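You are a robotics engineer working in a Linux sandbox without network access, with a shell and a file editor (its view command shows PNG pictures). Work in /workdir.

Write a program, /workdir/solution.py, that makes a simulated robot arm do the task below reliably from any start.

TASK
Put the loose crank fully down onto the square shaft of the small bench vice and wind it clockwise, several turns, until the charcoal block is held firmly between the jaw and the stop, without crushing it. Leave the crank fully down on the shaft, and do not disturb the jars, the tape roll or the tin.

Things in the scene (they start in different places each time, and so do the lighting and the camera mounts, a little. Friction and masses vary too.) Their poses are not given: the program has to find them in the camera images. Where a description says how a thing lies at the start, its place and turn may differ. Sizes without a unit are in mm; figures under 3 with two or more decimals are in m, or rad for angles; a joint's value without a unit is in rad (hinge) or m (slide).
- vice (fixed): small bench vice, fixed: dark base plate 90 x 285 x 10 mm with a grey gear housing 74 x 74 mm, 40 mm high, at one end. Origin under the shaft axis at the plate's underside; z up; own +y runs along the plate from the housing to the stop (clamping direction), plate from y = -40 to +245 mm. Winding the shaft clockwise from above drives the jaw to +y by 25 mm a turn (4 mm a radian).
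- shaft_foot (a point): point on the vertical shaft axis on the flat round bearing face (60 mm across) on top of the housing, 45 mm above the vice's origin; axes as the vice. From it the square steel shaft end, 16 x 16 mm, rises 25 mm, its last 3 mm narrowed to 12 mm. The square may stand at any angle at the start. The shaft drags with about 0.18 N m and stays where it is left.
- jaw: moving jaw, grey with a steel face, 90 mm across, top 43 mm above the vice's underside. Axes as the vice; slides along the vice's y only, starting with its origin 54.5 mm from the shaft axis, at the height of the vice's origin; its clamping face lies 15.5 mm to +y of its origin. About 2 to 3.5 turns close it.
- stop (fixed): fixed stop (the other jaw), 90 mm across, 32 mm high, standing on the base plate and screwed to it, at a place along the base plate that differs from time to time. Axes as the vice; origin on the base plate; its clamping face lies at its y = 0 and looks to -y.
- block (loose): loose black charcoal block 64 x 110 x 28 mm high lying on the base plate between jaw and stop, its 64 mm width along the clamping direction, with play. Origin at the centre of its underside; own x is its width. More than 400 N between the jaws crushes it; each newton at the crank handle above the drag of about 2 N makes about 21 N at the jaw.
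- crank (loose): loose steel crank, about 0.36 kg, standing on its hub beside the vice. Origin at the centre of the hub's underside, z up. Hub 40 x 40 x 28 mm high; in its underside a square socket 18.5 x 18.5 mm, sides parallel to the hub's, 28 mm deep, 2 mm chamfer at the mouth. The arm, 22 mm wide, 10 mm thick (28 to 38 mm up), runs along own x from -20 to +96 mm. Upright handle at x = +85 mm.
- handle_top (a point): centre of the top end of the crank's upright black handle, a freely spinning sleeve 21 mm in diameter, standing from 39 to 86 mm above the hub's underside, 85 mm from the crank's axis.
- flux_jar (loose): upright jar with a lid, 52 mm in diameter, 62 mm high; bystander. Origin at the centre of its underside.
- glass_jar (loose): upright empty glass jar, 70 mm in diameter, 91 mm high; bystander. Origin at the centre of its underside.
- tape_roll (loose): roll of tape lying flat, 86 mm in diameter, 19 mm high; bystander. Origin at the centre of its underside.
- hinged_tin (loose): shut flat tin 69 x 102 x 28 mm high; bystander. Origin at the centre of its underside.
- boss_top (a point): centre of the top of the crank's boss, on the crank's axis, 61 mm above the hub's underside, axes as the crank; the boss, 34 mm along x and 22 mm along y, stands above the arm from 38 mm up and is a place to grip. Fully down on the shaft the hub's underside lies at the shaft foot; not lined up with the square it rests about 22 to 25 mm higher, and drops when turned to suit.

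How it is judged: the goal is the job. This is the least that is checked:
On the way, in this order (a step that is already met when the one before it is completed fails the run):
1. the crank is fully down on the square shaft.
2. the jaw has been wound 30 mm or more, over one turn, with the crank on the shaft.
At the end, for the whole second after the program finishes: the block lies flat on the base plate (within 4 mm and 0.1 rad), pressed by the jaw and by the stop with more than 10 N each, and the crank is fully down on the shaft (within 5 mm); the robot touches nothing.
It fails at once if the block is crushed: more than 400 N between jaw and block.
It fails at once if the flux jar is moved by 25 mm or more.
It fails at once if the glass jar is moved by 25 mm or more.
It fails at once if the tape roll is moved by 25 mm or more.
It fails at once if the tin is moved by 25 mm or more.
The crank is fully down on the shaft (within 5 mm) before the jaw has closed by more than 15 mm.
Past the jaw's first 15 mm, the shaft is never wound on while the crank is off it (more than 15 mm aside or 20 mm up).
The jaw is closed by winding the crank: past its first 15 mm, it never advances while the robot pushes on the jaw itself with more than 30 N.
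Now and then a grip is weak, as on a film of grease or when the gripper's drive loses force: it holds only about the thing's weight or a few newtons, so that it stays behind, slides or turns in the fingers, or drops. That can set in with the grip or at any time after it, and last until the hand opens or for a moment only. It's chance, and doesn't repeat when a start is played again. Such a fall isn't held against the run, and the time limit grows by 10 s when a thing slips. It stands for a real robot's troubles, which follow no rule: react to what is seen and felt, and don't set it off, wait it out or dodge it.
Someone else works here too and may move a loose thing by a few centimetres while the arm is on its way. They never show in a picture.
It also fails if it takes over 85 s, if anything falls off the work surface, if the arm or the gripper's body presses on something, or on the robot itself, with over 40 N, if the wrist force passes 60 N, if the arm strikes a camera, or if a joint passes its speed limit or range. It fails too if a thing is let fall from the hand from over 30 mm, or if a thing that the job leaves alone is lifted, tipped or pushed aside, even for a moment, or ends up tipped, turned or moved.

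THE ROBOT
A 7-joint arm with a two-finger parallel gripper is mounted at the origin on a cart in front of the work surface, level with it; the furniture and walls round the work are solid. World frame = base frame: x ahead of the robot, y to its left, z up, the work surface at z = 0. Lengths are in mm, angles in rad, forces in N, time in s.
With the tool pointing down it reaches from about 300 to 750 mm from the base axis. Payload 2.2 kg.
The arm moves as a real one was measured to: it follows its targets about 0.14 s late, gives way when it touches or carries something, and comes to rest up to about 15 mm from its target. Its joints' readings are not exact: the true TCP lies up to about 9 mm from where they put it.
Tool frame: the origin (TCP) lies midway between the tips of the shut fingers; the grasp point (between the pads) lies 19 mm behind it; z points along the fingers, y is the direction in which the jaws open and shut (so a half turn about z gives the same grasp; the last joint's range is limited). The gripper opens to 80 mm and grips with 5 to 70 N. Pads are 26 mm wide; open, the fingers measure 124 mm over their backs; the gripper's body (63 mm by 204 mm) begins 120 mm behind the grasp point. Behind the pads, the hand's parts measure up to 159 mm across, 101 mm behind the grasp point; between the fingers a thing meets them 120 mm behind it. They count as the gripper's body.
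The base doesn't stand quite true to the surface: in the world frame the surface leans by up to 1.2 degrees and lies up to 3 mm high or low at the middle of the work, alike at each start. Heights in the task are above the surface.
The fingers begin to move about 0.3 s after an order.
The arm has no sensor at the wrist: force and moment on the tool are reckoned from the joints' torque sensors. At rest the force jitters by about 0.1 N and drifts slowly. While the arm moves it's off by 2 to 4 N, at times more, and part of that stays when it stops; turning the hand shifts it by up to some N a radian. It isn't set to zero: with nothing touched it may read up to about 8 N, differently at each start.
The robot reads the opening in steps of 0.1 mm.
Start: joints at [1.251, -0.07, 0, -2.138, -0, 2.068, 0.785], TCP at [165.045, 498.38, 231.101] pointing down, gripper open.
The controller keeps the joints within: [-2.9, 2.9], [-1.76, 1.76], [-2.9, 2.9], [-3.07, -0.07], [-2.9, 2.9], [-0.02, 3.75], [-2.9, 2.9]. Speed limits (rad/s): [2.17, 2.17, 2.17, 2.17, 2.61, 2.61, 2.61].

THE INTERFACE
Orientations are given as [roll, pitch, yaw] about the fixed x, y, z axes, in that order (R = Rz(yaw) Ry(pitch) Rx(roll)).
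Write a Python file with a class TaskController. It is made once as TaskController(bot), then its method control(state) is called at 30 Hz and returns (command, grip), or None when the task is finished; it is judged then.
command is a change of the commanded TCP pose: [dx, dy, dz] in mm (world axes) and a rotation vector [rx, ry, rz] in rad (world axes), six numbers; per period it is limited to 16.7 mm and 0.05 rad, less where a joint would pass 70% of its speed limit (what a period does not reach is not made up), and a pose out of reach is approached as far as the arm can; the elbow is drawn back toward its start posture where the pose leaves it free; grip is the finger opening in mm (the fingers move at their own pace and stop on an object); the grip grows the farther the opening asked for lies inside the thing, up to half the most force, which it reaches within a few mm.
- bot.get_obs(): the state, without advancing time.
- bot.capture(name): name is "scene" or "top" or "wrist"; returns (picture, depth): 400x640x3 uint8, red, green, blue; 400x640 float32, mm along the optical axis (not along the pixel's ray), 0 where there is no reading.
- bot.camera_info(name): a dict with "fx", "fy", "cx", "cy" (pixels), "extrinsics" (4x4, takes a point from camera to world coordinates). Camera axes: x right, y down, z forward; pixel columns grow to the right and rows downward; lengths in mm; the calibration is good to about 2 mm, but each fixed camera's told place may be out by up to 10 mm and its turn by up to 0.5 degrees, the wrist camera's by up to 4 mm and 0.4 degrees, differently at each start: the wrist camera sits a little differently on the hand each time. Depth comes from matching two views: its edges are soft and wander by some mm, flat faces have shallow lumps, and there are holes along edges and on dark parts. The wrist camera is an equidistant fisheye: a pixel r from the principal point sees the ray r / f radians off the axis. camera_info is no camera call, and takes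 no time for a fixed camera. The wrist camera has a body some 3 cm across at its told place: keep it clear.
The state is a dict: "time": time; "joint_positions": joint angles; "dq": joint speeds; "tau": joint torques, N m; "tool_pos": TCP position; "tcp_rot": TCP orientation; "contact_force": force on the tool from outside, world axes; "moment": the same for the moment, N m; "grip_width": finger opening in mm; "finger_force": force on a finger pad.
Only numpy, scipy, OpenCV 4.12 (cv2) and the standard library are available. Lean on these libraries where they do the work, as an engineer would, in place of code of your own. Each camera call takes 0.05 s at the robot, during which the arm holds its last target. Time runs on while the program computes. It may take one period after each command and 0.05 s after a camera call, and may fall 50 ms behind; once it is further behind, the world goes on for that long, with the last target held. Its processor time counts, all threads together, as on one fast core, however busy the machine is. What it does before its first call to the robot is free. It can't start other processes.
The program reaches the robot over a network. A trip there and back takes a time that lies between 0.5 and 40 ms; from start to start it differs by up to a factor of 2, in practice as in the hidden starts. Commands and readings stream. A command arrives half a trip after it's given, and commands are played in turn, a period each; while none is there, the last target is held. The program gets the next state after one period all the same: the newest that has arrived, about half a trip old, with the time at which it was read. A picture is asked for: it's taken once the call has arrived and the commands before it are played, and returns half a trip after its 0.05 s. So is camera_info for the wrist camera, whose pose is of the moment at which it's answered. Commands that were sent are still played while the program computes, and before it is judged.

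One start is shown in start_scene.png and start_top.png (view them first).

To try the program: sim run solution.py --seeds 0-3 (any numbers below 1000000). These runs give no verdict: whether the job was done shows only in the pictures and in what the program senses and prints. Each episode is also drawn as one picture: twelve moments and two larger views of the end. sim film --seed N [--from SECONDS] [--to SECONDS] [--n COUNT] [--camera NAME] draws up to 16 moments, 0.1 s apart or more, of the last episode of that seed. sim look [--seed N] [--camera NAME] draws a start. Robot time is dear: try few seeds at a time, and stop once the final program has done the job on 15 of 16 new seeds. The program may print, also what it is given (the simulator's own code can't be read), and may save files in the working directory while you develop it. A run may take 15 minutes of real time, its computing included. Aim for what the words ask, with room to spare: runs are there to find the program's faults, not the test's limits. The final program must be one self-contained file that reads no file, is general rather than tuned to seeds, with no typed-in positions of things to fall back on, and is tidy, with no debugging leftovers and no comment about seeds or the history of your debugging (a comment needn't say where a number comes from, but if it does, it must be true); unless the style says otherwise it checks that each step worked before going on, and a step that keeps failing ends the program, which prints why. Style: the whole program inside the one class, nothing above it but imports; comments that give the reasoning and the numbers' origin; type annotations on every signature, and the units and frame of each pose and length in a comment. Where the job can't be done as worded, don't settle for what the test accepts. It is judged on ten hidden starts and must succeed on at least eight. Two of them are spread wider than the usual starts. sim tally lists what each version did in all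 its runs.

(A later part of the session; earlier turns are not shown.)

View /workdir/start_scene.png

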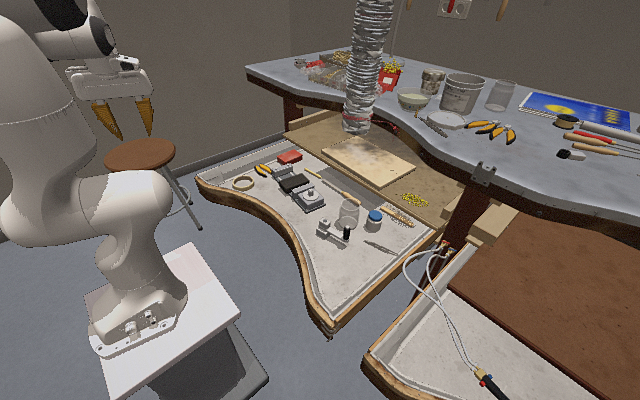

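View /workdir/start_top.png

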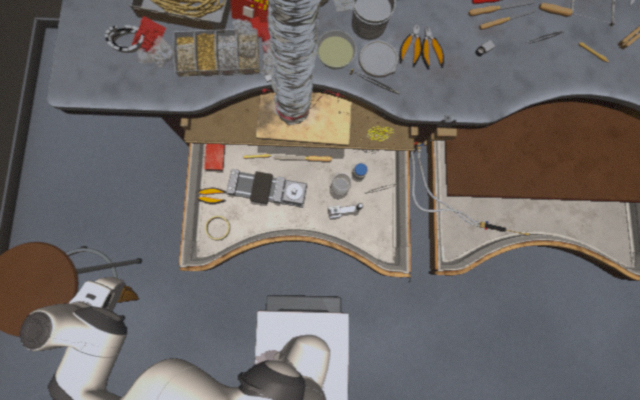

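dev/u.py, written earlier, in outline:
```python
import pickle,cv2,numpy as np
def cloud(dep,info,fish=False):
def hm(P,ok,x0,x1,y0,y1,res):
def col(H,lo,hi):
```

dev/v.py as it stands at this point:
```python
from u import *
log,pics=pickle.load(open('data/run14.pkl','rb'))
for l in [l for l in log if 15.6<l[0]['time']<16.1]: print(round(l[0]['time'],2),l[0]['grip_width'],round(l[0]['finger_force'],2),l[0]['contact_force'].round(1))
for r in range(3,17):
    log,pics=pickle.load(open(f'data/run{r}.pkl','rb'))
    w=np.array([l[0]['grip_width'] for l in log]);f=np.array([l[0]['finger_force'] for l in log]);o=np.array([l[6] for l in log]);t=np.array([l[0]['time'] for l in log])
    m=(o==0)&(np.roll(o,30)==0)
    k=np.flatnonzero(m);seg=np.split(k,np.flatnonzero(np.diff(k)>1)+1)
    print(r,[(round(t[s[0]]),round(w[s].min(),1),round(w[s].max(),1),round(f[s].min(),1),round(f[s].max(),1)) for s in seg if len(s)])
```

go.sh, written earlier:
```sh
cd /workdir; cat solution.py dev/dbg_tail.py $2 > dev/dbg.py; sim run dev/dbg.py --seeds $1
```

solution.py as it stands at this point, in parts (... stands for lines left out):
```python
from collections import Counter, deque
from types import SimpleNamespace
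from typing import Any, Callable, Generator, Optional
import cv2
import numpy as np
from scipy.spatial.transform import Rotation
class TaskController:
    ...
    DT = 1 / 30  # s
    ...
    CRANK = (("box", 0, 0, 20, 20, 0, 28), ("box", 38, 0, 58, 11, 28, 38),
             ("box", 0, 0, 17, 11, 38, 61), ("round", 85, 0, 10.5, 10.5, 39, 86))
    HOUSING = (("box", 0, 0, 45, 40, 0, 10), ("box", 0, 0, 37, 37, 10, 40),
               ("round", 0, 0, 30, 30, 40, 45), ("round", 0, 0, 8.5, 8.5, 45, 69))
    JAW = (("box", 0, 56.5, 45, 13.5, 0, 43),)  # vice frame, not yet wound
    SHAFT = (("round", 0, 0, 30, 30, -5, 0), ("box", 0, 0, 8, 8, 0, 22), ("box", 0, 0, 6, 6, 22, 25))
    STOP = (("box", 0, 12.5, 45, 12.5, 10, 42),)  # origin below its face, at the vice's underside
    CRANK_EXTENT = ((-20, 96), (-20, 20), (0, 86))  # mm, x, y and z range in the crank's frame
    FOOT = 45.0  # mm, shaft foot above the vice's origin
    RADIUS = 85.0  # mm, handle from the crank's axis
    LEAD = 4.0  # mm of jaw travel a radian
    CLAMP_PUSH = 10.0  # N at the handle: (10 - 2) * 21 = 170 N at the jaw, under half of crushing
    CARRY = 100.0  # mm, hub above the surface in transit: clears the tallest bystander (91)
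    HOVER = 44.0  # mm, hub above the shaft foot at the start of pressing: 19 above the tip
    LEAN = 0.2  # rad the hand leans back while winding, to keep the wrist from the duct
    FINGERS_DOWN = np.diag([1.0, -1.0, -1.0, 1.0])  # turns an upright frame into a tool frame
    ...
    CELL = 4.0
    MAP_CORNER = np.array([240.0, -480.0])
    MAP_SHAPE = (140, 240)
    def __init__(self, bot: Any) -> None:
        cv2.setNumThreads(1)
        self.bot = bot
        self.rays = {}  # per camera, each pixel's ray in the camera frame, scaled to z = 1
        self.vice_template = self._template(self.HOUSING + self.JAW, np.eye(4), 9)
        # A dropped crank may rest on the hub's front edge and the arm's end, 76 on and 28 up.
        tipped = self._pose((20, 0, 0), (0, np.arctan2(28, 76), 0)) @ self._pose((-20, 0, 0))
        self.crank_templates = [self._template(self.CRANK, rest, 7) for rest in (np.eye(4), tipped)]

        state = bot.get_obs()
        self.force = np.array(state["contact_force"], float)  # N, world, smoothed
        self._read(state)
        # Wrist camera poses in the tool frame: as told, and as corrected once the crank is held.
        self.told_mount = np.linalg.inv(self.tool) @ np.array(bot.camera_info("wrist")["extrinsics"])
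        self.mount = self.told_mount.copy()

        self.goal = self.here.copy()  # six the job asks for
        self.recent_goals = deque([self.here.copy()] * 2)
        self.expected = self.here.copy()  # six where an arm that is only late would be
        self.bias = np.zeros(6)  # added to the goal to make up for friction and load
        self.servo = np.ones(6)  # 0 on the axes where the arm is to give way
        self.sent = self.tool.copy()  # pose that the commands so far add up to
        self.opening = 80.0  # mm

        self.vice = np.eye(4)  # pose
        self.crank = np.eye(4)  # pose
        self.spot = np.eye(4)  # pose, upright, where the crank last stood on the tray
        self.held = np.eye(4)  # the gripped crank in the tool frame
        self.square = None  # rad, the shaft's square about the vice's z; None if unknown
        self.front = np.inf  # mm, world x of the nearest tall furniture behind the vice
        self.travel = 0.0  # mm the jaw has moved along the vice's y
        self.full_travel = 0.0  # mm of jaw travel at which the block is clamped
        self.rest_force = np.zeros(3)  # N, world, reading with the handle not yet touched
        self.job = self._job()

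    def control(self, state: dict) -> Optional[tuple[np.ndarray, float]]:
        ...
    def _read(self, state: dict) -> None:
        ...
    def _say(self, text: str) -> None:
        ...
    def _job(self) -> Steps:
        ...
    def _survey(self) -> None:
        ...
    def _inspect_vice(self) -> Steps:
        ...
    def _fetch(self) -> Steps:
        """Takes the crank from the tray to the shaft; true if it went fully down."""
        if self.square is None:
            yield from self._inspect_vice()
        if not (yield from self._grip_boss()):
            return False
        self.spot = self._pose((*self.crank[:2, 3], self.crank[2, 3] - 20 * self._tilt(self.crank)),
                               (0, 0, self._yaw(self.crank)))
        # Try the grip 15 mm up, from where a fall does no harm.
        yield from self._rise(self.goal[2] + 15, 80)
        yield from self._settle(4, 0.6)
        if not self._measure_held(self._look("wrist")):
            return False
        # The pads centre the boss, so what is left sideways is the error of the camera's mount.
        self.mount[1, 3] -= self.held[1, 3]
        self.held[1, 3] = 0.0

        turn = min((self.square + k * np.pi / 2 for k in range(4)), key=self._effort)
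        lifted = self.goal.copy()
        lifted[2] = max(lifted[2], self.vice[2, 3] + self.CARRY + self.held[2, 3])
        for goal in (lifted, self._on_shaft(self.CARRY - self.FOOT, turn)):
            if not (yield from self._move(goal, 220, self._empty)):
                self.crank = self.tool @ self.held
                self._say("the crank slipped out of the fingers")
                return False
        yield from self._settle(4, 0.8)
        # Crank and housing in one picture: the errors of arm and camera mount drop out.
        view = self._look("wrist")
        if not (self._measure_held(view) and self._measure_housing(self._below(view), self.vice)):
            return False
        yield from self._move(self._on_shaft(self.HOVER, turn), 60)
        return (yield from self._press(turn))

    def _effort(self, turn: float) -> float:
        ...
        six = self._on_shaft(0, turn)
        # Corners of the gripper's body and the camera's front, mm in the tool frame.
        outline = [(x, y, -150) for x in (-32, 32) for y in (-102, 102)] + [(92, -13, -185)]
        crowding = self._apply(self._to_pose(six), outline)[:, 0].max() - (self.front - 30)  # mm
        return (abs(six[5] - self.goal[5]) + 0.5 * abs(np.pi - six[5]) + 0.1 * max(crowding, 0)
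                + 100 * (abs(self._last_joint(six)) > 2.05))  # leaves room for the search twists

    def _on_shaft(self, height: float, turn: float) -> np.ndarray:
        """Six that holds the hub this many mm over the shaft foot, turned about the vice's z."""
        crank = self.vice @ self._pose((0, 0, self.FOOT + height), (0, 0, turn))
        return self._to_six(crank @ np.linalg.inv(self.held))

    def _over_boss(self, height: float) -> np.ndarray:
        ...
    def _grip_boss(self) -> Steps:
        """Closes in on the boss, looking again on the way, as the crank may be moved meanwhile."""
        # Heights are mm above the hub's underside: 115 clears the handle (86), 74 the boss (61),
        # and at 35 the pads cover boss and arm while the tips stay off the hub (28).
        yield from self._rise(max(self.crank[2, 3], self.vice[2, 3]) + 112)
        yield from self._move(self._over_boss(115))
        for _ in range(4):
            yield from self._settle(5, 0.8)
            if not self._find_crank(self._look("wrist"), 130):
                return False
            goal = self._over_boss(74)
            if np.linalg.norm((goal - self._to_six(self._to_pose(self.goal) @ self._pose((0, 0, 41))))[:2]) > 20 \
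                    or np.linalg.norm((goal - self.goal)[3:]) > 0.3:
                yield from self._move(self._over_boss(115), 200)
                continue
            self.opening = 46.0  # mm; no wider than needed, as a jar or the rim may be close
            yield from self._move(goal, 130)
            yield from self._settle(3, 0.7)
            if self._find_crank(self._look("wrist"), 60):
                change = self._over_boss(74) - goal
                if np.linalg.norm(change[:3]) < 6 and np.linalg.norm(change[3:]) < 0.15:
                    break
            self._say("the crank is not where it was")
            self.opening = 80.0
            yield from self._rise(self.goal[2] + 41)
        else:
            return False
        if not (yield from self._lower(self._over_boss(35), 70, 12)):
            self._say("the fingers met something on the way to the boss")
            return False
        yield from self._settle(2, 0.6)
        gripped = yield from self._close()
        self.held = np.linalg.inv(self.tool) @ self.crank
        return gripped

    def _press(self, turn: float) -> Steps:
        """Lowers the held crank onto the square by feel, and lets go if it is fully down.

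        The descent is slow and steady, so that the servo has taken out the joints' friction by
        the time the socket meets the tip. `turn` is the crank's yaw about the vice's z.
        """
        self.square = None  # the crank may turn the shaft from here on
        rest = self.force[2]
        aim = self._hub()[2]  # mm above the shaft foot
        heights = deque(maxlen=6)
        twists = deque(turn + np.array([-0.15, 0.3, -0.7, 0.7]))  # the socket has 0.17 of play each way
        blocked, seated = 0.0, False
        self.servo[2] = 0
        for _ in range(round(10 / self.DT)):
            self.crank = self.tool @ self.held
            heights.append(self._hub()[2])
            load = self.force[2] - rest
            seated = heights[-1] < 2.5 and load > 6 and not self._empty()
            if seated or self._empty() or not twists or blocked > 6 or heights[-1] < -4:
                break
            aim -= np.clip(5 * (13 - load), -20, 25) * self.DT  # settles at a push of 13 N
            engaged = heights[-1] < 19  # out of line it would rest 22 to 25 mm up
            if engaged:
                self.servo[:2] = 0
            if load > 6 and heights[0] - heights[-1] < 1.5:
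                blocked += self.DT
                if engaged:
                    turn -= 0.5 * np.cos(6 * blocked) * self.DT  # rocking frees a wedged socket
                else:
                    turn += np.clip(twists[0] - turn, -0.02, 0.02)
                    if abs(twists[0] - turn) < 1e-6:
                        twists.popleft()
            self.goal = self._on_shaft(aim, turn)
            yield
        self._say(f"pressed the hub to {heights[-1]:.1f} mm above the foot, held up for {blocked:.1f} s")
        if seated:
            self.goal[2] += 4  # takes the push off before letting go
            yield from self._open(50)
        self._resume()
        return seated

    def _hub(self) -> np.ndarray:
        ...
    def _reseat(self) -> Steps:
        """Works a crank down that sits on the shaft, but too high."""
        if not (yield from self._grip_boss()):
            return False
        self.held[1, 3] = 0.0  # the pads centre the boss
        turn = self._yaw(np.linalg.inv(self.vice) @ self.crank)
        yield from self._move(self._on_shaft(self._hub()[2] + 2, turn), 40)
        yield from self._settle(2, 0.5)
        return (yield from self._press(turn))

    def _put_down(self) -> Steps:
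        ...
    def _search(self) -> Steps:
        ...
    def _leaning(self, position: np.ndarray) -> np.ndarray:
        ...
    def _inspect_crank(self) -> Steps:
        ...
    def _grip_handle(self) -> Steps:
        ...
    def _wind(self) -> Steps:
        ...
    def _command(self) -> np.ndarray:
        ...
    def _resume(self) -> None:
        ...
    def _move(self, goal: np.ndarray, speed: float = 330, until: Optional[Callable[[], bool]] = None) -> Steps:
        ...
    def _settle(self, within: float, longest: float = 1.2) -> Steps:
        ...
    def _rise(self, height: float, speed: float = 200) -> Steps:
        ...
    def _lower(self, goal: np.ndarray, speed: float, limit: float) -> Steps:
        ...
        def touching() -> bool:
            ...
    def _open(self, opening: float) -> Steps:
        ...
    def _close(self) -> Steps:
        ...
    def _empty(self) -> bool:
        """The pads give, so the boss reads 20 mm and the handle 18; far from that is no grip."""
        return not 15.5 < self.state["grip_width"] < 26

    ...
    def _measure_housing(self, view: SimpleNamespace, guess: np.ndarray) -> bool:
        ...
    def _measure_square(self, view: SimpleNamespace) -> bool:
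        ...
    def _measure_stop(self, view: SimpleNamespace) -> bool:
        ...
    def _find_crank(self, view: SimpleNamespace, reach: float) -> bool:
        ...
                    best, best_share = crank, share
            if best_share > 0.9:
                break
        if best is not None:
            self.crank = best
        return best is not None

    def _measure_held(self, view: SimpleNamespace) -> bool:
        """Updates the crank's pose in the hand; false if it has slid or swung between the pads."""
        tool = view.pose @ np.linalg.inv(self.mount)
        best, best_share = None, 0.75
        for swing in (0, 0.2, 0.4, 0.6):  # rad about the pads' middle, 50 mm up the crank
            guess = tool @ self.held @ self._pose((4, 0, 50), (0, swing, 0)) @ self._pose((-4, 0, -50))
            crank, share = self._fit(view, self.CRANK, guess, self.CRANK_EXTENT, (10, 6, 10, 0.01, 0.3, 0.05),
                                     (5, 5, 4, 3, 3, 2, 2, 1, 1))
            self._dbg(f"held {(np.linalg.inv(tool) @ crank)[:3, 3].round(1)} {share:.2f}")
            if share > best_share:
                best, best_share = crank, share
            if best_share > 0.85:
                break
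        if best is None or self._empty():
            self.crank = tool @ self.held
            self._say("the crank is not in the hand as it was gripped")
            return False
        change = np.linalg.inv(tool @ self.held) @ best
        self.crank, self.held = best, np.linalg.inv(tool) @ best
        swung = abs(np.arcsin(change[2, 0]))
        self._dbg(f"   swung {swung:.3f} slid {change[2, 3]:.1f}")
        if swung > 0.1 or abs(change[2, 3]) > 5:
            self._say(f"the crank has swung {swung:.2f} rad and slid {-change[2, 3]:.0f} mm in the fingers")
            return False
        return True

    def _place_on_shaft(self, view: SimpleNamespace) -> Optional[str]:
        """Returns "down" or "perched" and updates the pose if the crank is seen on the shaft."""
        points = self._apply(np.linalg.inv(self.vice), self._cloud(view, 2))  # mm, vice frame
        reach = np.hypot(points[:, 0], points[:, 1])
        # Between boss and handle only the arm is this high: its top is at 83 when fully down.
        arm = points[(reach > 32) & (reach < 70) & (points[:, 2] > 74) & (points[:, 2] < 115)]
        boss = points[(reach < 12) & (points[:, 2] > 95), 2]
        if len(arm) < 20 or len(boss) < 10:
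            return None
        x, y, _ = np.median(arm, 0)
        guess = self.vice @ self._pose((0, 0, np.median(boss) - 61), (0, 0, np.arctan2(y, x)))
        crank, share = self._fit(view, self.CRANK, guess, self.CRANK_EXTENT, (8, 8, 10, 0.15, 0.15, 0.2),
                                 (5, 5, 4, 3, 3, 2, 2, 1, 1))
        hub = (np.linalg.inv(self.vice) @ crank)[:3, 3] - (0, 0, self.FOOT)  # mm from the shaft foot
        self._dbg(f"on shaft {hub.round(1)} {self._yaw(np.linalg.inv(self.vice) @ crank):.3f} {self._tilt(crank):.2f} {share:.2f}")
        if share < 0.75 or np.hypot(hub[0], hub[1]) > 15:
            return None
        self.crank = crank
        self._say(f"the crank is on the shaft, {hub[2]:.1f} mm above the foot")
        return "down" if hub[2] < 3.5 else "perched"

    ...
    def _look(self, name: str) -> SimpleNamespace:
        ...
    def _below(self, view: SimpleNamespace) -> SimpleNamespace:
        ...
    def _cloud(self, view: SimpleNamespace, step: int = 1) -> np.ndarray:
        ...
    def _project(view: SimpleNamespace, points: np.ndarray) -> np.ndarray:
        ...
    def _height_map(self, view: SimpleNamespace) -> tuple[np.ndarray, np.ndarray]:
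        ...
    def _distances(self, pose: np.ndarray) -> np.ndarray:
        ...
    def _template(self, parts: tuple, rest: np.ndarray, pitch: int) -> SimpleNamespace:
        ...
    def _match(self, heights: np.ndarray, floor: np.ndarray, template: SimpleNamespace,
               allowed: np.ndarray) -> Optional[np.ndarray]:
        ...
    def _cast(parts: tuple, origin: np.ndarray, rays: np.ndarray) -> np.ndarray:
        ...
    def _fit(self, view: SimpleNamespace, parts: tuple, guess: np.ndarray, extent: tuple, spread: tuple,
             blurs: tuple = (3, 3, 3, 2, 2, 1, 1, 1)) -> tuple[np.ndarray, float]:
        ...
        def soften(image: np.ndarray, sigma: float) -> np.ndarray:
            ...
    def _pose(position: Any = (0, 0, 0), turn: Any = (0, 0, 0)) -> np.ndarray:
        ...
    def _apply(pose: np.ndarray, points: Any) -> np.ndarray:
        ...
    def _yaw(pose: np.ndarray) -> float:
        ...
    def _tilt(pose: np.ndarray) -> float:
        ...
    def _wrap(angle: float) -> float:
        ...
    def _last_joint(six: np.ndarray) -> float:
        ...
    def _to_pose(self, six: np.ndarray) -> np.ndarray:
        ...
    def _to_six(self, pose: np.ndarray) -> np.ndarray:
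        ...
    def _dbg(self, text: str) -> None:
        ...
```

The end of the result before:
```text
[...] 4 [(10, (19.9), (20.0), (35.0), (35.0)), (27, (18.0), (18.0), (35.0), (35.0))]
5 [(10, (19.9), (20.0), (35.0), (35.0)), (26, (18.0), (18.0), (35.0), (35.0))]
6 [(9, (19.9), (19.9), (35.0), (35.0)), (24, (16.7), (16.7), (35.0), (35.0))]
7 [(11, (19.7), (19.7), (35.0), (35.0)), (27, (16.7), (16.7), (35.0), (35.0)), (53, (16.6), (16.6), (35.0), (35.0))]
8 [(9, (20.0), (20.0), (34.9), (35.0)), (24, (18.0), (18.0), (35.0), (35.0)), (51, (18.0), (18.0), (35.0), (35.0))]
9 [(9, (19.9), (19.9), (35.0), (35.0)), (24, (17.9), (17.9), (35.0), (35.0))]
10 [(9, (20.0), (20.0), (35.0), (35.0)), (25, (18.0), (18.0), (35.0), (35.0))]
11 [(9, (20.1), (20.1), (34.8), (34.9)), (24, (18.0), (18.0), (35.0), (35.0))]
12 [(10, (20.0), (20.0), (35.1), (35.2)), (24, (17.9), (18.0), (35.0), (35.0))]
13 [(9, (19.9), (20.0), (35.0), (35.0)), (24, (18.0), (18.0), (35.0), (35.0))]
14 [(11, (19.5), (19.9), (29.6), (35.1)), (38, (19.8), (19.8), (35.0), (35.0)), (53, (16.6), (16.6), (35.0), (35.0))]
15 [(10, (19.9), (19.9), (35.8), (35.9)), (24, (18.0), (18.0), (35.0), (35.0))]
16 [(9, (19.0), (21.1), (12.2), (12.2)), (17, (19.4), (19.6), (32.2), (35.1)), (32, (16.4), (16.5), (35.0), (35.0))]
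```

```bash
cd /workdir; cat > dev/ed.py <<'E'
s=open('/workdir/solution.py').read()
def rep(a,b):
    global s
    assert s.count(a)==1,(s.count(a),a)
    s=s.replace(a,b)
def between(a,b,new):
    global s
    i=s.index(a);j=s.index(b,i);s=s[:i]+new+s[j:]
def save(): open('/workdir/solution.py','w').write(s)
E
cat > dev/e1.py <<'E'
from ed import *
rep('''        if not self._measure_held(self._look("wrist")):
            return False
        # The pads''','''        if not self._measure_held(self._look("wrist"), 0.08, 4):
            return False
        # The pads''')
between('''        lifted = self.goal.copy()
''','''    def _on_shaft(''','''        lifted = np.r_[self.goal[:2], max(self.goal[2], self.vice[2, 3] + self.CARRY + self.held[2, 3]), self.goal[3:]]
        yield from self._move(lifted, 220, self._empty)
        for speed, patience in ((220, 1.5), (90, 6), (90, 6)):  # mm/s and s
            if self._empty() or not (yield from self._move(self._on_shaft(self.CARRY - self.FOOT, turn), speed, self._empty)):
                self.crank = self.tool @ self.held
                self._say("the crank slipped out of the fingers")
                return False
            yield from self._settle(4, 0.8)
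            # Crank and housing in one picture: the errors of arm and camera mount drop out. A small
            # slip is made up for by the hand's pose, if there is room to tilt it.
            view = self._look("wrist")
            if not (self._measure_held(view, 0.3, 13) and self._measure_housing(self._below(view), self.vice)):
                return False
            if self._crowding(self._on_shaft(0, turn)) > 20:
                return False
            change = self._on_shaft(self.CARRY - self.FOOT, turn) - self.goal
            yield from self._move(self._on_shaft(self.HOVER, turn), 60)
            if np.linalg.norm(change[:2]) > 8:
                yield from self._settle(2, 0.6)
            if (yield from self._press(turn, patience)):
                return True
        return False

    def _crowding(self, six: np.ndarray) -> float:
        """How far, in mm, hand or wrist would reach into a 30 mm margin before the furniture."""
        # Corners of the gripper's body, the camera's front, and a 110 mm box for the wrist; tool frame.
        outline = ([(x, y, -150) for x in (-32, 32) for y in (-102, 102)] + [(92, -13, -185)]
                   + [(x, y, -380) for x in (-55, 55) for y in (-55, 55)])
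        return max(self._apply(self._to_pose(six), outline)[:, 0].max() - (self.front - 30), 0.0)

    def _effort(self, turn: float) -> float:
        """Cost, in rad of turning, of putting the crank on at this turn about the vice's z."""
        six = self._on_shaft(0, turn)
        return (abs(six[5] - self.goal[5]) + 0.5 * abs(np.pi - six[5]) + 0.1 * self._crowding(six)
                + 100 * (abs(self._last_joint(six)) > 2.05))  # leaves room for the search twists

''')
rep('''        self.held = np.linalg.inv(self.tool) @ self.crank
        return gripped''','''        self.held = np.linalg.inv(self.tool) @ self.crank
        self.gripped = self.held.copy()
        return gripped''')
rep('''        self.held = np.eye(4)  # the gripped crank in the tool frame
''','''        self.gripped = np.eye(4)  # the crank in the tool frame when the fingers closed
        self.held = np.eye(4)  # the same, as last seen
''')
between("    def _press(","    def _hub(",'''    def _press(self, turn: float, patience: float) -> Steps:
        """Lowers the held crank onto the square by feel; lets go and returns true once it is on.

        The descent is slow and steady, so that the servo has taken out the joints' friction by
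        the time the socket meets the tip. `turn` is the crank's yaw about the vice's z; if held
        up, the crank is twisted about that for `patience` s.
        """
        self.square = None  # the crank may turn the shaft from here on
        rest, width, squeeze = self.force[2], self.state["grip_width"], self.state["finger_force"]
        aim = self._hub()[2]  # mm above the shaft foot
        heights = deque(maxlen=6)
        twists = deque(turn + np.array([-0.15, 0.3, -0.7, 0.7]))  # the socket has 0.17 of play each way
        blocked, seated = 0.0, False
        self.servo[2] = 0
        for _ in range(round(10 / self.DT)):
            heights.append(self._hub()[2])
            load = self.force[2] - rest
            # In a firm grip the width stays within a step or two and the squeeze within 1 N.
            if abs(self.state["grip_width"] - width) > 0.35 or self.state["finger_force"] < squeeze - 4:
                self._say("felt the crank slip")
                break
            seated = heights[-1] < 2.5 and load > 6
            if seated or not twists or blocked > patience or heights[-1] < -4:
                break
            aim -= np.clip(5 * (13 - load), -20, 25) * self.DT  # settles at a push of 13 N
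            engaged = heights[-1] < 19  # out of line it would rest 22 to 25 mm up
            if engaged:
                self.servo[:2] = 0
            if load > 6 and heights[0] - heights[-1] < 1.5:
                blocked += self.DT
                if engaged:
                    patience = min(patience, blocked + 1.2)
                    turn -= 0.5 * np.cos(6 * blocked) * self.DT  # rocking frees a wedged socket
                else:
                    turn += np.clip(twists[0] - turn, -0.02, 0.02)
                    if abs(twists[0] - turn) < 1e-6:
                        twists.popleft()
            self.goal = self._on_shaft(aim, turn)
            yield
        self.crank = self.tool @ self.held
        if seated:
            self.goal[2] += 4  # takes the push off before letting go
        else:
            # The crank may have shifted in the fingers; if it is half way down it is safe to leave.
            self._resume()
            yield from self._settle(4, 0.3)
            seated = self._measure_held(self._look("wrist"), 1.0, 30) and self._hub()[2] < 12
        self._say(f"pressed the hub to {self._hub()[2]:.1f} mm above the foot, held up for {blocked:.1f} s")
        if seated:
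            yield from self._open(50)
            self._resume()
        return seated

''')
rep("return (yield from self._press(turn))","return (yield from self._press(turn, 6))")
rep('''    def _measure_held(self, view: SimpleNamespace) -> bool:
        """Updates the crank's pose in the hand; false if it has slid or swung between the pads."""''',
'''    def _measure_held(self, view: SimpleNamespace, swing_limit: float, slide_limit: float) -> bool:
        """Updates the crank's pose in the hand; false if it has swung (rad) or slid (mm) too far."""''')
between("        change = np.linalg.inv(tool @ self.held) @ best","    def _place_on_shaft",'''        self.crank, self.held = best, np.linalg.inv(tool) @ best
        change = np.linalg.inv(self.gripped) @ self.held
        swung, slid = abs(np.arcsin(change[2, 0])), 50 - self._apply(change, (4, 0, 50))[2]
        self._dbg(f"   swung {swung:.3f} slid {slid:.1f}")
        if swung > swing_limit or abs(slid) > slide_limit:
            self._say(f"the crank has swung {swung:.2f} rad and slid {slid:.0f} mm in the fingers")
            return False
        return True

''')
rep('''the boss reads 20 mm and the handle 18; far from that is no grip."""
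        return not 15.5 <''','''the boss reads about 20 mm and the handle 16 to 18; far from that is no grip."""
        return not 12 <''')
save()
E
python3 dev/e1.py; cat > dev/drop.py <<'E'
_B2=TaskController
class TaskController(_B2):
    t0=None;done=False
    def _effort(s,t):
        if s.t0 is None: s.t0=s.state['time']+{0:.6,1:1.2,2:1.7,3:2.2}[int(s.vice[0,3]/7)%4]
        return super()._effort(t)
    def control(s,st):
        r=super().control(st)
        if r is not None and s.t0 and s.t0<st['time'] and not s.done:
            if st['grip_width']>26: s.done=True;print('dropped at',st['time'],(s.tool@s.held)[:3,3].round())
            return r[0],30.
        if st['time']>20 and s.travel>3: 
            s.job=iter(())
        return r
E
bash dev/go.sh 14-19 dev/drop.py > out.txt; grep -vE "^ +[0-9.]+ s {7}(hous|squa|stop|held| )" out.txt
```

```text
seed 14: ran (17.1 s, 1.27 s of it while the program computed)
  peaks (forces smoothed over 0.04 s; joint_speed as a share of its limit): {'wrist_N': 5.12, 'joint_speed': 0.49}
  printed:
      3.0 s  shaft at [536. -37.], 70.8 mm to close
     10.4 s  the crank slipped out of the fingers
    dropped at 10.375 [ 479. -185.  112.]
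     15.4 s  giving up: the crank is nowhere to be seen in a pose in which it can be gripped
    log 17
seed 15: ran (35.22 s, 0.75 s of it while the program computed)
  peaks (forces smoothed over 0.04 s; joint_speed as a share of its limit): {'wrist_N': 6.35, 'joint_speed': 0.63}
  printed:
      3.2 s  shaft at [506. -36.], 59.2 mm to close
     10.8 s  the crank slipped out of the fingers
    dropped at 10.7833 [ 402. -296.  114.]
     12.8 s  found the crank at [ 403. -297.   16.], tilted by 0.37
     25.7 s  pressed the hub to -0.3 mm above the foot, held up for 0.0 s
     29.0 s  the jaw has travelled -0.8 of 59.2 mm (0.66)
     29.0 s  the crank is on the shaft, 0.1 mm above the foot
    log 20
seed 16: ran (20.59 s, 1.26 s of it while the program computed)
  peaks (forces smoothed over 0.04 s; joint_speed as a share of its limit): {'wrist_N': 5.55, 'joint_speed': 0.58}; upsets: ['crank was moved 20 mm at 2.0 s']
  printed:
      3.6 s  shaft at [599. -47.], 56.8 mm to close
     13.2 s  the crank slipped out of the fingers
    dropped at 13.2 [576. -65. 110.]
     18.9 s  giving up: the crank is nowhere to be seen in a pose in which it can be gripped
    log 19
seed 17: ran (18.87 s, 1.22 s of it while the program computed)
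  peaks (forces smoothed over 0.04 s; joint_speed as a share of its limit): {'wrist_N': 6.01, 'joint_speed': 0.63}
  printed:
      3.2 s  shaft at [569.  16.], 66.5 mm to close
     11.6 s  the crank slipped out of the fingers
    dropped at 11.575 [ 547. -120.  106.]
     17.1 s  giving up: the crank is nowhere to be seen in a pose in which it can be gripped
    log 18
seed 18: ran (41.12 s, 0.88 s of it while the program computed)
  peaks (forces smoothed over 0.04 s; joint_speed as a share of its limit): {'wrist_N': 10.23, 'joint_speed': 0.58}; upsets: ['crank was moved 35 mm at 4.5 s']
  printed:
      3.4 s  shaft at [597. -47.], 71.9 mm to close
     12.9 s  the crank slipped out of the fingers
    dropped at 12.9 [ 564. -209.  103.]
     15.0 s  found the crank at [ 590. -176.   13.], tilted by 0.37
     27.5 s  pressed the hub to 13.9 mm above the foot, held up for 1.5 s
     31.4 s  pressed the hub to 0.5 mm above the foot, held up for 0.0 s
     35.0 s  the jaw has travelled -0.1 of 71.9 mm (0.80)
     35.0 s  the crank is on the shaft, 0.3 mm above the foot
    log 21
seed 19: ran (42.37 s, 2.92 s of it while the program computed)
  peaks (forces smoothed over 0.04 s; joint_speed as a share of its limit): {'wrist_N': 6.07, 'joint_speed': 0.6}
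  printed:
      2.8 s  shaft at [552.  44.], 75.0 mm to close
    dropped at 10.7667 [552.  47. 103.]
     11.4 s  the crank is not in the hand as it was gripped
     15.6 s  found the crank at [632. 401.  -3.], tilted by 0.08
     23.8 s  found the crank at [623. 401.  -3.], tilted by 0.09
     32.2 s  found the crank at [628. 401.  -4.], tilted by 0.06
     40.5 s  found the crank at [616. 400.  -3.], tilted by 0.11
     40.5 s  giving up: the loose crank would not go down on the shaft
    log 22
seed 14 drawn, picture: /workdir/pics/film_33_14.png
seed 15 drawn, picture: /workdir/pics/film_33_15.png
seed 16 drawn, picture: /workdir/pics/film_33_16.png
seed 17 drawn, picture: /workdir/pics/film_33_17.png
seed 18 drawn, picture: /workdir/pics/film_33_18.png
seed 19 drawn, picture: /workdir/pics/film_33_19.png
6 run
```

```bash
cd /workdir; cat > dev/v.py <<'E'
from u import *
rows=[]
for r in (17,19,18,22):
    log,pics=pickle.load(open(f'data/run{r}.pkl','rb'))
    td=[l[0]['time'] for l in log if l[0]['grip_width']<22][-1] if r!=22 else 11.5
    P=[p for p in pics if p[0]>td][:3]
    rows.append(np.hstack([p[2][...,::-1] for p in P]))
cv2.imwrite('pics/a.png',np.vstack(rows))
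E
python3 dev/v.py; sim tally
```

View /workdir/pics/a.png

```text
version 1, dev/cap.py: 8 runs, on seeds 0-7; peak wrist force 0 N, highest fall 0 mm, largest shift of a thing to be left alone 0 mm
version 2, dev/ex1.py: 1 runs, on seeds 0; peak wrist force 1 N, highest fall 0 mm, largest shift of a thing to be left alone 0 mm
version 3, dev/dbg.py: 1 runs, on seeds 0; peak wrist force 9 N, highest fall 0 mm, largest shift of a thing to be left alone 0 mm
version 4, dev/dbg.py: 1 runs, on seeds 0; peak wrist force 14 N, highest fall 19 mm, largest shift of a thing to be left alone 0 mm
version 5, dev/dbg.py: 1 runs, on seeds 0; peak wrist force 11 N, highest fall 0 mm, largest shift of a thing to be left alone 0 mm
version 6, dev/tmp.py: 1 runs, on seeds 1; peak wrist force 12 N, highest fall 0 mm, largest shift of a thing to be left alone 0 mm
version 7, dev/dbg.py: 4 runs, on seeds 2-5; peak wrist force 12 N, highest fall 0 mm, largest shift of a thing to be left alone 0 mm
version 8, dev/dbg.py: 2 runs, on seeds 2-3; peak wrist force 11 N, highest fall 0 mm, largest shift of a thing to be left alone 0 mm
version 9, dev/dbg.py: 2 runs, on seeds 6-7; peak wrist force 11 N, highest fall 0 mm, largest shift of a thing to be left alone 0 mm
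version 10, dev/dbg.py: 6 runs, on seeds 8-13; peak wrist force 13 N, highest fall 0 mm, largest shift of a thing to be left alone 0 mm
version 11, dev/dbg.py: 6 runs, on seeds 14-19; peak wrist force 10 N, highest fall 83 mm, largest shift of a thing to be left alone 0 mm
The program as it stands hasn't run.
```

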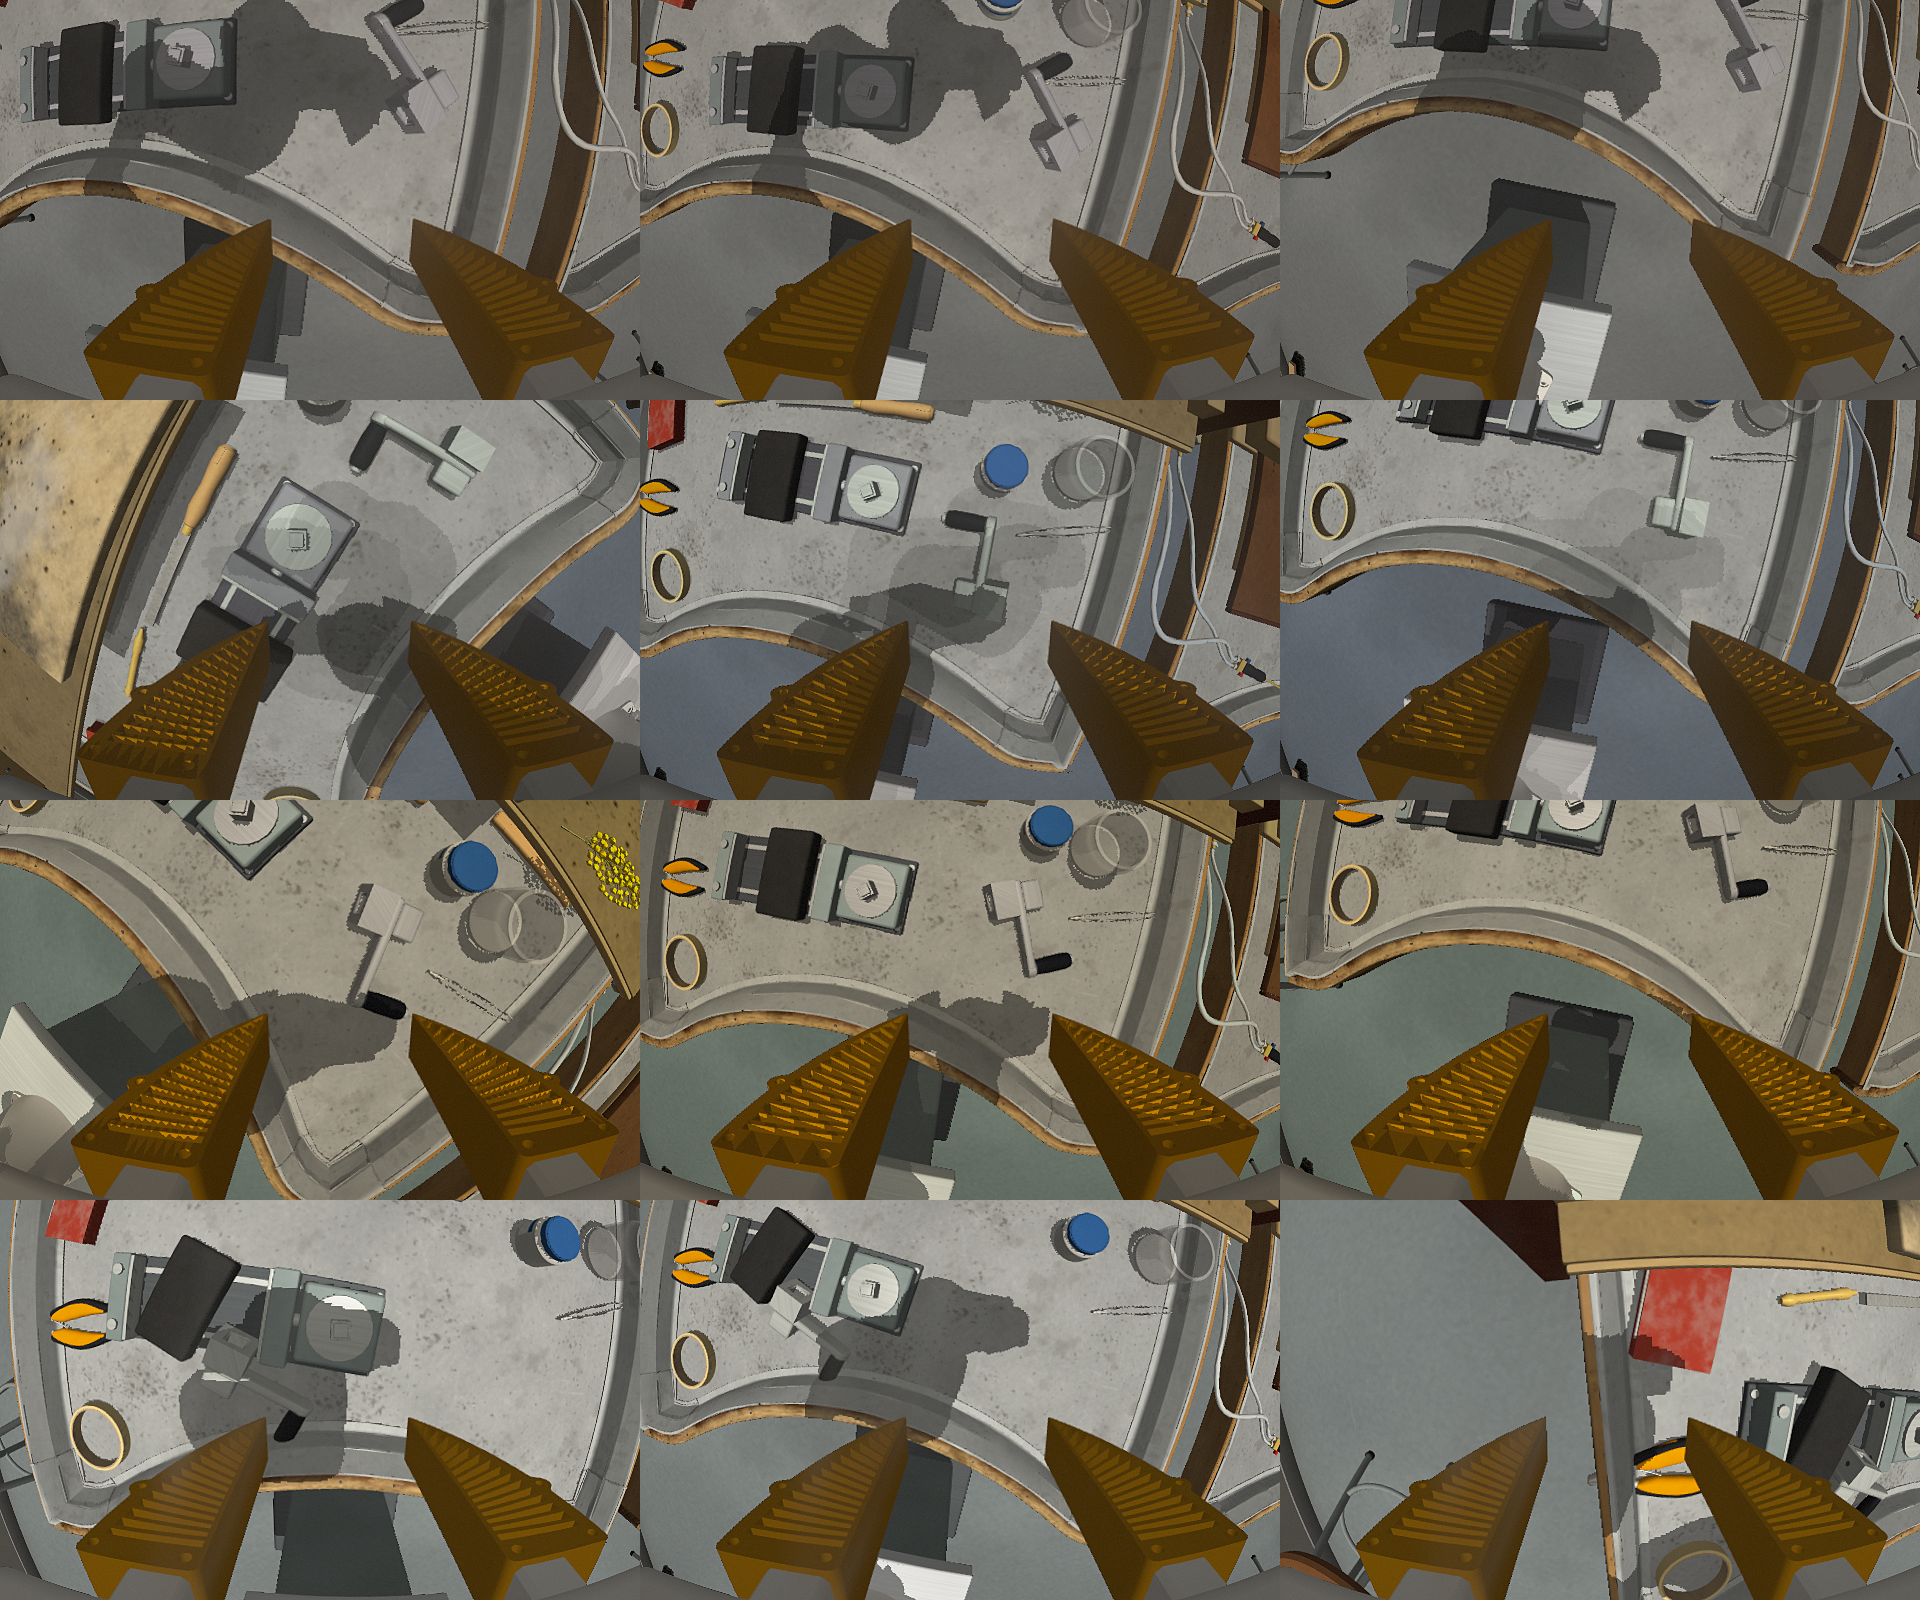

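```bash
cd /workdir; cat > dev/t.py <<'E'
from u import *
import sys,time;sys.path.insert(0,'.')
from solution import *
class B:
    def capture(s,n): return s.p[2:4]
    def camera_info(s,n): return s.p[4]
    def get_obs(s): return log[0][0]
np.set_printoptions(precision=2)
for r in (17,19,18,22):
    log,pics=pickle.load(open(f'data/run{r}.pkl','rb'))
    b=B();b.p=pics[1];c=TaskController(b);c.told_mount=c.mount=np.eye(4)
    b.p=pics[0];c._survey()
    T=c.crank_templates+[c._template(c.CRANK,c._pose((0,0,20),(s*np.pi/2,0,0))@c._pose((0,0,-14)),7) for s in (1,-1)]
    td=[l[0]['time'] for l in log if l[0]['grip_width']<22][-1] if r!=22 else 11.5
    for p in [p for p in pics if p[0]>td][:2]:
        b.p=p;v=c._look('wrist');H,f=c._height_map(v);print(r,p[0])
        for t in T:
            t0=time.time();g=c._match(H,f,t,c._distances(c.vice)>45)
            k,sh=c._fit(v,c.CRANK,g,c.CRANK_EXTENT,(10,10,10,.1,.1,.2));print('  ',k[:3,3],k[2,:3],round(sh,2),round(time.time()-t0,2))
E
python3 dev/t.py
cat > dev/ik.py <<'E'
import numpy as np
from scipy.spatial.transform import Rotation as R
np.set_printoptions(precision=2,suppress=True,linewidth=200)
DH=[(0,333,0),(0,0,-1),(0,316,1),(82.5,0,1),(-82.5,384,-1),(0,0,1),(88,0,1)]
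def fk(q,L=0):
    T=np.eye(4);F=[]
    for (a,d,al),t in zip(DH,q):
        A=np.eye(4);A[:3,:3]=R.from_euler('XZ',[al*np.pi/2,t]).as_matrix();A[:3,3]=R.from_euler('x',al*np.pi/2).apply([a,0,d]);T=T@A;F.append(T)
    E=np.eye(4);E[:3,:3]=R.from_euler('z',-np.pi/4).as_matrix();E[2,3]=L
    return T@E,F
q0=np.array([1.251,-.07,0,-2.138,0,2.068,.785]);L=fk(q0)[0][2,3]-231.1;print(L,fk(q0,L)[0][:3,3])
def ik(p,tilt,phi,yaw):
    q=q0.copy();q[0]=np.arctan2(p[1],p[0]);q[6]=q[0]+.785-yaw
    for u in np.r_[np.linspace(0,1,15),np.ones(15)]:
        Rt=(R.from_rotvec(u*tilt*np.array([-np.sin(phi),np.cos(phi),0]))*R.from_euler('xyz',[np.pi,0,yaw]))
        T,F=fk(q,L);J=np.array([np.r_[np.cross(f[:3,2],T[:3,3]-f[:3,3])/1e3,f[:3,2]] for f in F]).T
        e=np.r_[(p-T[:3,3])/1e3,(Rt*R.from_matrix(T[:3,:3]).inv()).as_rotvec()];P=np.linalg.pinv(J)
        q=q+P@e+.1*(np.eye(7)-P@J)@((q0-q)*[0,1,1,1,1,1,0])
    return q,F[3][:3,3],F[5][:3,3]
if __name__=='__main__':
  for p in ([450,-200,55],[520,-150,55],[580,-200,55]):
    for tilt,phi in [(1.,-1.9),(1.,-1.57),(1.,1.2),(1.,1.57),(1.,2.),(1.2,1.4),(1.2,-1.8),(.5,2.8),(.7,2.8),(.5,-.3)]:
        yaw=(phi+2*np.pi)%(2*np.pi)-np.pi if tilt>.9 else phi
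        print(p,tilt,phi,*ik(np.array(p),tilt,phi,yaw))
E
python3 dev/ik.py
```

```text
17 12.1417
   [367.26 210.83  14.86] [-0.15 -0.02  0.99] 0.4 0.13
   [ 508.76 -265.12    5.76] [-0.23  0.05  0.97] 0.38 0.17
   [ 502.24 -247.94   34.17] [ 0.03  0.97 -0.25] 0.97 0.33
   [ 532.33 -292.26   17.89] [-0.03 -0.97  0.25] 0.37 0.31
17 13.4083
   [ 667.04 -161.43    7.96] [-0.03  0.06  1.  ] 0.79 0.14
   [ 508.06 -266.53   -0.3 ] [-0.19 -0.03  0.98] 0.42 0.21
   [ 502.16 -247.89   34.14] [ 0.03  0.97 -0.25] 0.98 0.3
   [ 530.27 -292.84   27.37] [-0.04 -1.   -0.02] 0.42 0.32
19 15.0
   [569.    79.15   7.19] [-0.2   0.01  0.98] 0.38 0.1
   [ 496.28 -180.29    1.96] [-0.19  0.45  0.87] 0.41 0.13
   [ 501.9  -219.24   30.28] [-0.27  0.95 -0.12] 0.67 0.16
   [ 504.49 -219.34   33.27] [-0.01 -0.98 -0.2 ] 1.0 0.15
19 16.9
   [ 666.33 -197.96   11.36] [-0.35  0.07  0.93] 0.39 0.15
   [ 485.4  -204.21    1.09] [-0.33  0.05  0.94] 0.39 0.21
   [ 492.98 -165.84   26.37] [-0.18  0.97  0.18] 0.39 0.31
   [ 500.32 -222.44   32.61] [-0.   -0.98 -0.2 ] 0.99 0.31
18 13.7083
   [368.12 232.31  13.98] [-0.19 -0.07  0.98] 0.44 0.13
   [ 592.63 -130.6     0.11] [-0.21 -0.03  0.98] 0.36 0.19
   [ 606.49 -165.14   16.72] [-0.04  0.94  0.33] 0.37 0.21
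   [ 579.46 -117.36   32.8 ] [-0.   -0.99 -0.17] 0.97 0.21
18 15.1333
   [532.76 405.51  -7.62] [ 0.06 -0.06  1.  ] 0.73 0.16
   [ 593.85 -133.62    5.61] [-0.29  0.03  0.96] 0.44 0.24
   [ 606.35 -166.06   14.23] [-0.04  0.93  0.38] 0.45 0.33
   [ 580.47 -118.91   32.49] [-0.   -0.99 -0.17] 1.0 0.33
22 13.7917
   [ 495.44 -349.63    6.62] [-0.01 -0.03  1.  ] 0.75 0.1
   [ 658.28 -163.49   14.38] [-0.41 -0.09  0.91] 0.47 0.14
   [605.06 243.47  27.45] [-0.08  0.98 -0.2 ] 0.52 0.23
   [598.93 263.34  22.06] [-0.28 -0.95  0.15] 0.6 0.22
22 15.625
   [ 660.26 -170.25   10.06] [-0.03 -0.04  1.  ] 0.67 0.18
   [ 662.03 -201.97   20.99] [-0.64  0.07  0.76] 0.4 0.25
   [604.73 242.77  25.95] [-0.07  0.98 -0.21] 0.56 0.33
   [599.46 262.39  20.83] [-0.27 -0.96  0.12] 0.61 0.34
312.25093180169165 [165.06 498.43 231.1 ]
[450, -200, 55] 1.0 -1.9 [-1.07  0.56  0.22 -2.01  0.74  1.85 -1.78] [ 129.57 -198.11  558.01] [ 332.83 -395.41  285.94]
[450, -200, 55] 1.0 -1.57 [-0.99  0.72  0.23 -1.71  0.51  1.63 -1.79] [ 163.01 -214.74  517.32] [ 403.38 -422.52  286.42]
[450, -200, 55] 1.0 1.2 [ 0.24  0.49 -0.21 -2.12 -0.86  1.93  3.37] [218.62  35.97 572.95] [487.01  24.32 286.43]
[450, -200, 55] 1.0 1.57 [ 0.17  0.32 -0.13 -2.4  -1.25  2.1   3.44] [177.42  20.29 606.45] [408.76  20.83 289.05]
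[450, -200, 55] 1.0 2.0 [-0.04  0.16 -0.   -2.66 -1.83  2.26  3.56] [131.97  -5.81 631.68] [330.32 -14.6  292.8 ]
[450, -200, 55] 1.2 1.4 [ 0.38  0.55 -0.24 -2.19 -1.05  1.89  3.48] [225.75  66.25 559.52] [457.08  64.93 242.11]
[450, -200, 55] 1.2 -1.8 [-1.16  0.78  0.29 -1.78  0.66  1.63 -1.79] [ 134.25 -245.4   501.58] [ 344.15 -446.49  237.45]
[450, -200, 55] 0.5 2.8 [-0.01  0.1  -0.22 -2.52  2.1   3.18 -4.35] [112.14 -19.69 639.1 ] [365.79 -84.96 346.41]
[450, -200, 55] 0.7 2.8 [-0.19  0.05 -0.21 -2.59  2.91  2.95 -5.3 ] [ 90.98 -35.13 644.69] [ 328.36 -138.84  349.46]
[450, -200, 55] 0.5 -0.3 [-0.38  0.51 -0.01 -1.81 -0.04  1.81  0.71] [208.66 -84.56 569.59] [ 521.37 -215.23  371.1 ]
[520, -150, 55] 1.0 -1.9 [-0.97  0.6   0.28 -1.97  0.81  1.93 -1.7 ] [ 157.16 -186.6   550.13] [ 396.68 -345.62  282.54]
[520, -150, 55] 1.0 -1.57 [-0.9   0.77  0.28 -1.64  0.56  1.68 -1.69] [ 191.41 -202.47  503.38] [ 466.01 -375.32  282.07]
[520, -150, 55] 1.0 1.2 [ 0.39  0.67 -0.29 -1.84 -0.7   1.84  3.26] [247.99  75.11 531.79] [551.03  79.7  281.98]
[520, -150, 55] 1.0 1.57 [ 0.4   0.48 -0.26 -2.16 -1.05  2.08  3.32] [207.71  64.03 576.76] [469.92  73.76 284.5 ]
[520, -150, 55] 1.0 2.0 [ 0.24  0.29 -0.15 -2.46 -1.62  2.26  3.46] [167.56  27.54 611.98] [391.94  33.77 289.68]
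[520, -150, 55] 1.2 1.4 [ 0.53  0.72 -0.34 -1.92 -0.88  1.84  3.34] [244.68 109.71 519.44] [516.77 118.98 236.34]
[520, -150, 55] 1.2 -1.8 [-1.06  0.81  0.34 -1.75  0.74  1.72 -1.72] [ 164.29 -232.02  493.74] [ 408.84 -396.56  234.16]
[520, -150, 55] 0.5 2.8 [ 0.05  0.16 -0.32 -2.71 -0.02  3.36 -2.24] [128.26 -19.11 632.75] [303.09 -84.43 287.16]
[520, -150, 55] 0.7 2.8 [ 0.01  0.28 -0.25 -2.8   0.03  3.77 -2.25] [165.24 -18.19 614.12] [264.24 -69.14 237.47]
[520, -150, 55] 0.5 -0.3 [-0.29  0.65  0.   -1.56  0.01  1.71  0.8 ] [246.21 -72.46 534.97] [ 588.9  -172.53  371.21]
[580, -200, 55] 1.0 -1.9 [-1.01  0.8   0.35 -1.64  0.69  1.88 -1.55] [ 174.6  -221.08  498.23] [ 445.91 -396.91  275.21]
[580, -200, 55] 1.0 -1.57 [-0.89  1.04  0.33 -1.18  0.48  1.53 -1.55] [ 217.37 -225.32  425.96] [ 517.   -429.71  275.25]
[580, -200, 55] 1.0 1.2 [ 0.33  0.82 -0.35 -1.6  -0.66  1.84  3.12] [277.83  65.27 491.79] [604.19  37.11 275.08]
[580, -200, 55] 1.0 1.57 [ 0.38  0.61 -0.37 -1.98 -1.02  2.16  3.19] [237.51  63.56 547.97] [520.97  27.62 278.49]
[580, -200, 55] 1.0 2.0 [ 0.26  0.42 -0.31 -2.27 -1.64  2.39  3.38] [199.87  28.27 589.74] [445.82 -17.07 286.9 ]
[580, -200, 55] 1.2 1.4 [ 0.47  0.85 -0.42 -1.73 -0.86  1.89  3.21] [271.05 100.27 485.11] [568.43  72.92 230.  ]
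[580, -200, 55] 1.2 -1.8 [-1.05  1.04  0.4  -1.36  0.64  1.63 -1.56] [ 183.45 -252.79  428.43] [ 457.7  -447.41  225.52]
[580, -200, 55] 0.5 2.8 [-0.31  0.28 -0.03 -2.48 -0.01  3.26 -2.34] [159.51 -52.57 613.1 ] [ 365.59 -125.7   286.85]
[580, -200, 55] 0.7 2.8 [-0.3   0.37 -0.02 -2.58  0.01  3.65 -2.35] [181.33 -58.65 598.22] [ 326.72 -111.01  237.14]
[580, -200, 55] 0.5 -0.3 [-0.32  0.93 -0.01 -1.07 -0.01  1.5   0.76] [286.75 -96.23 456.2 ] [ 649.92 -219.29  371.2 ]
```

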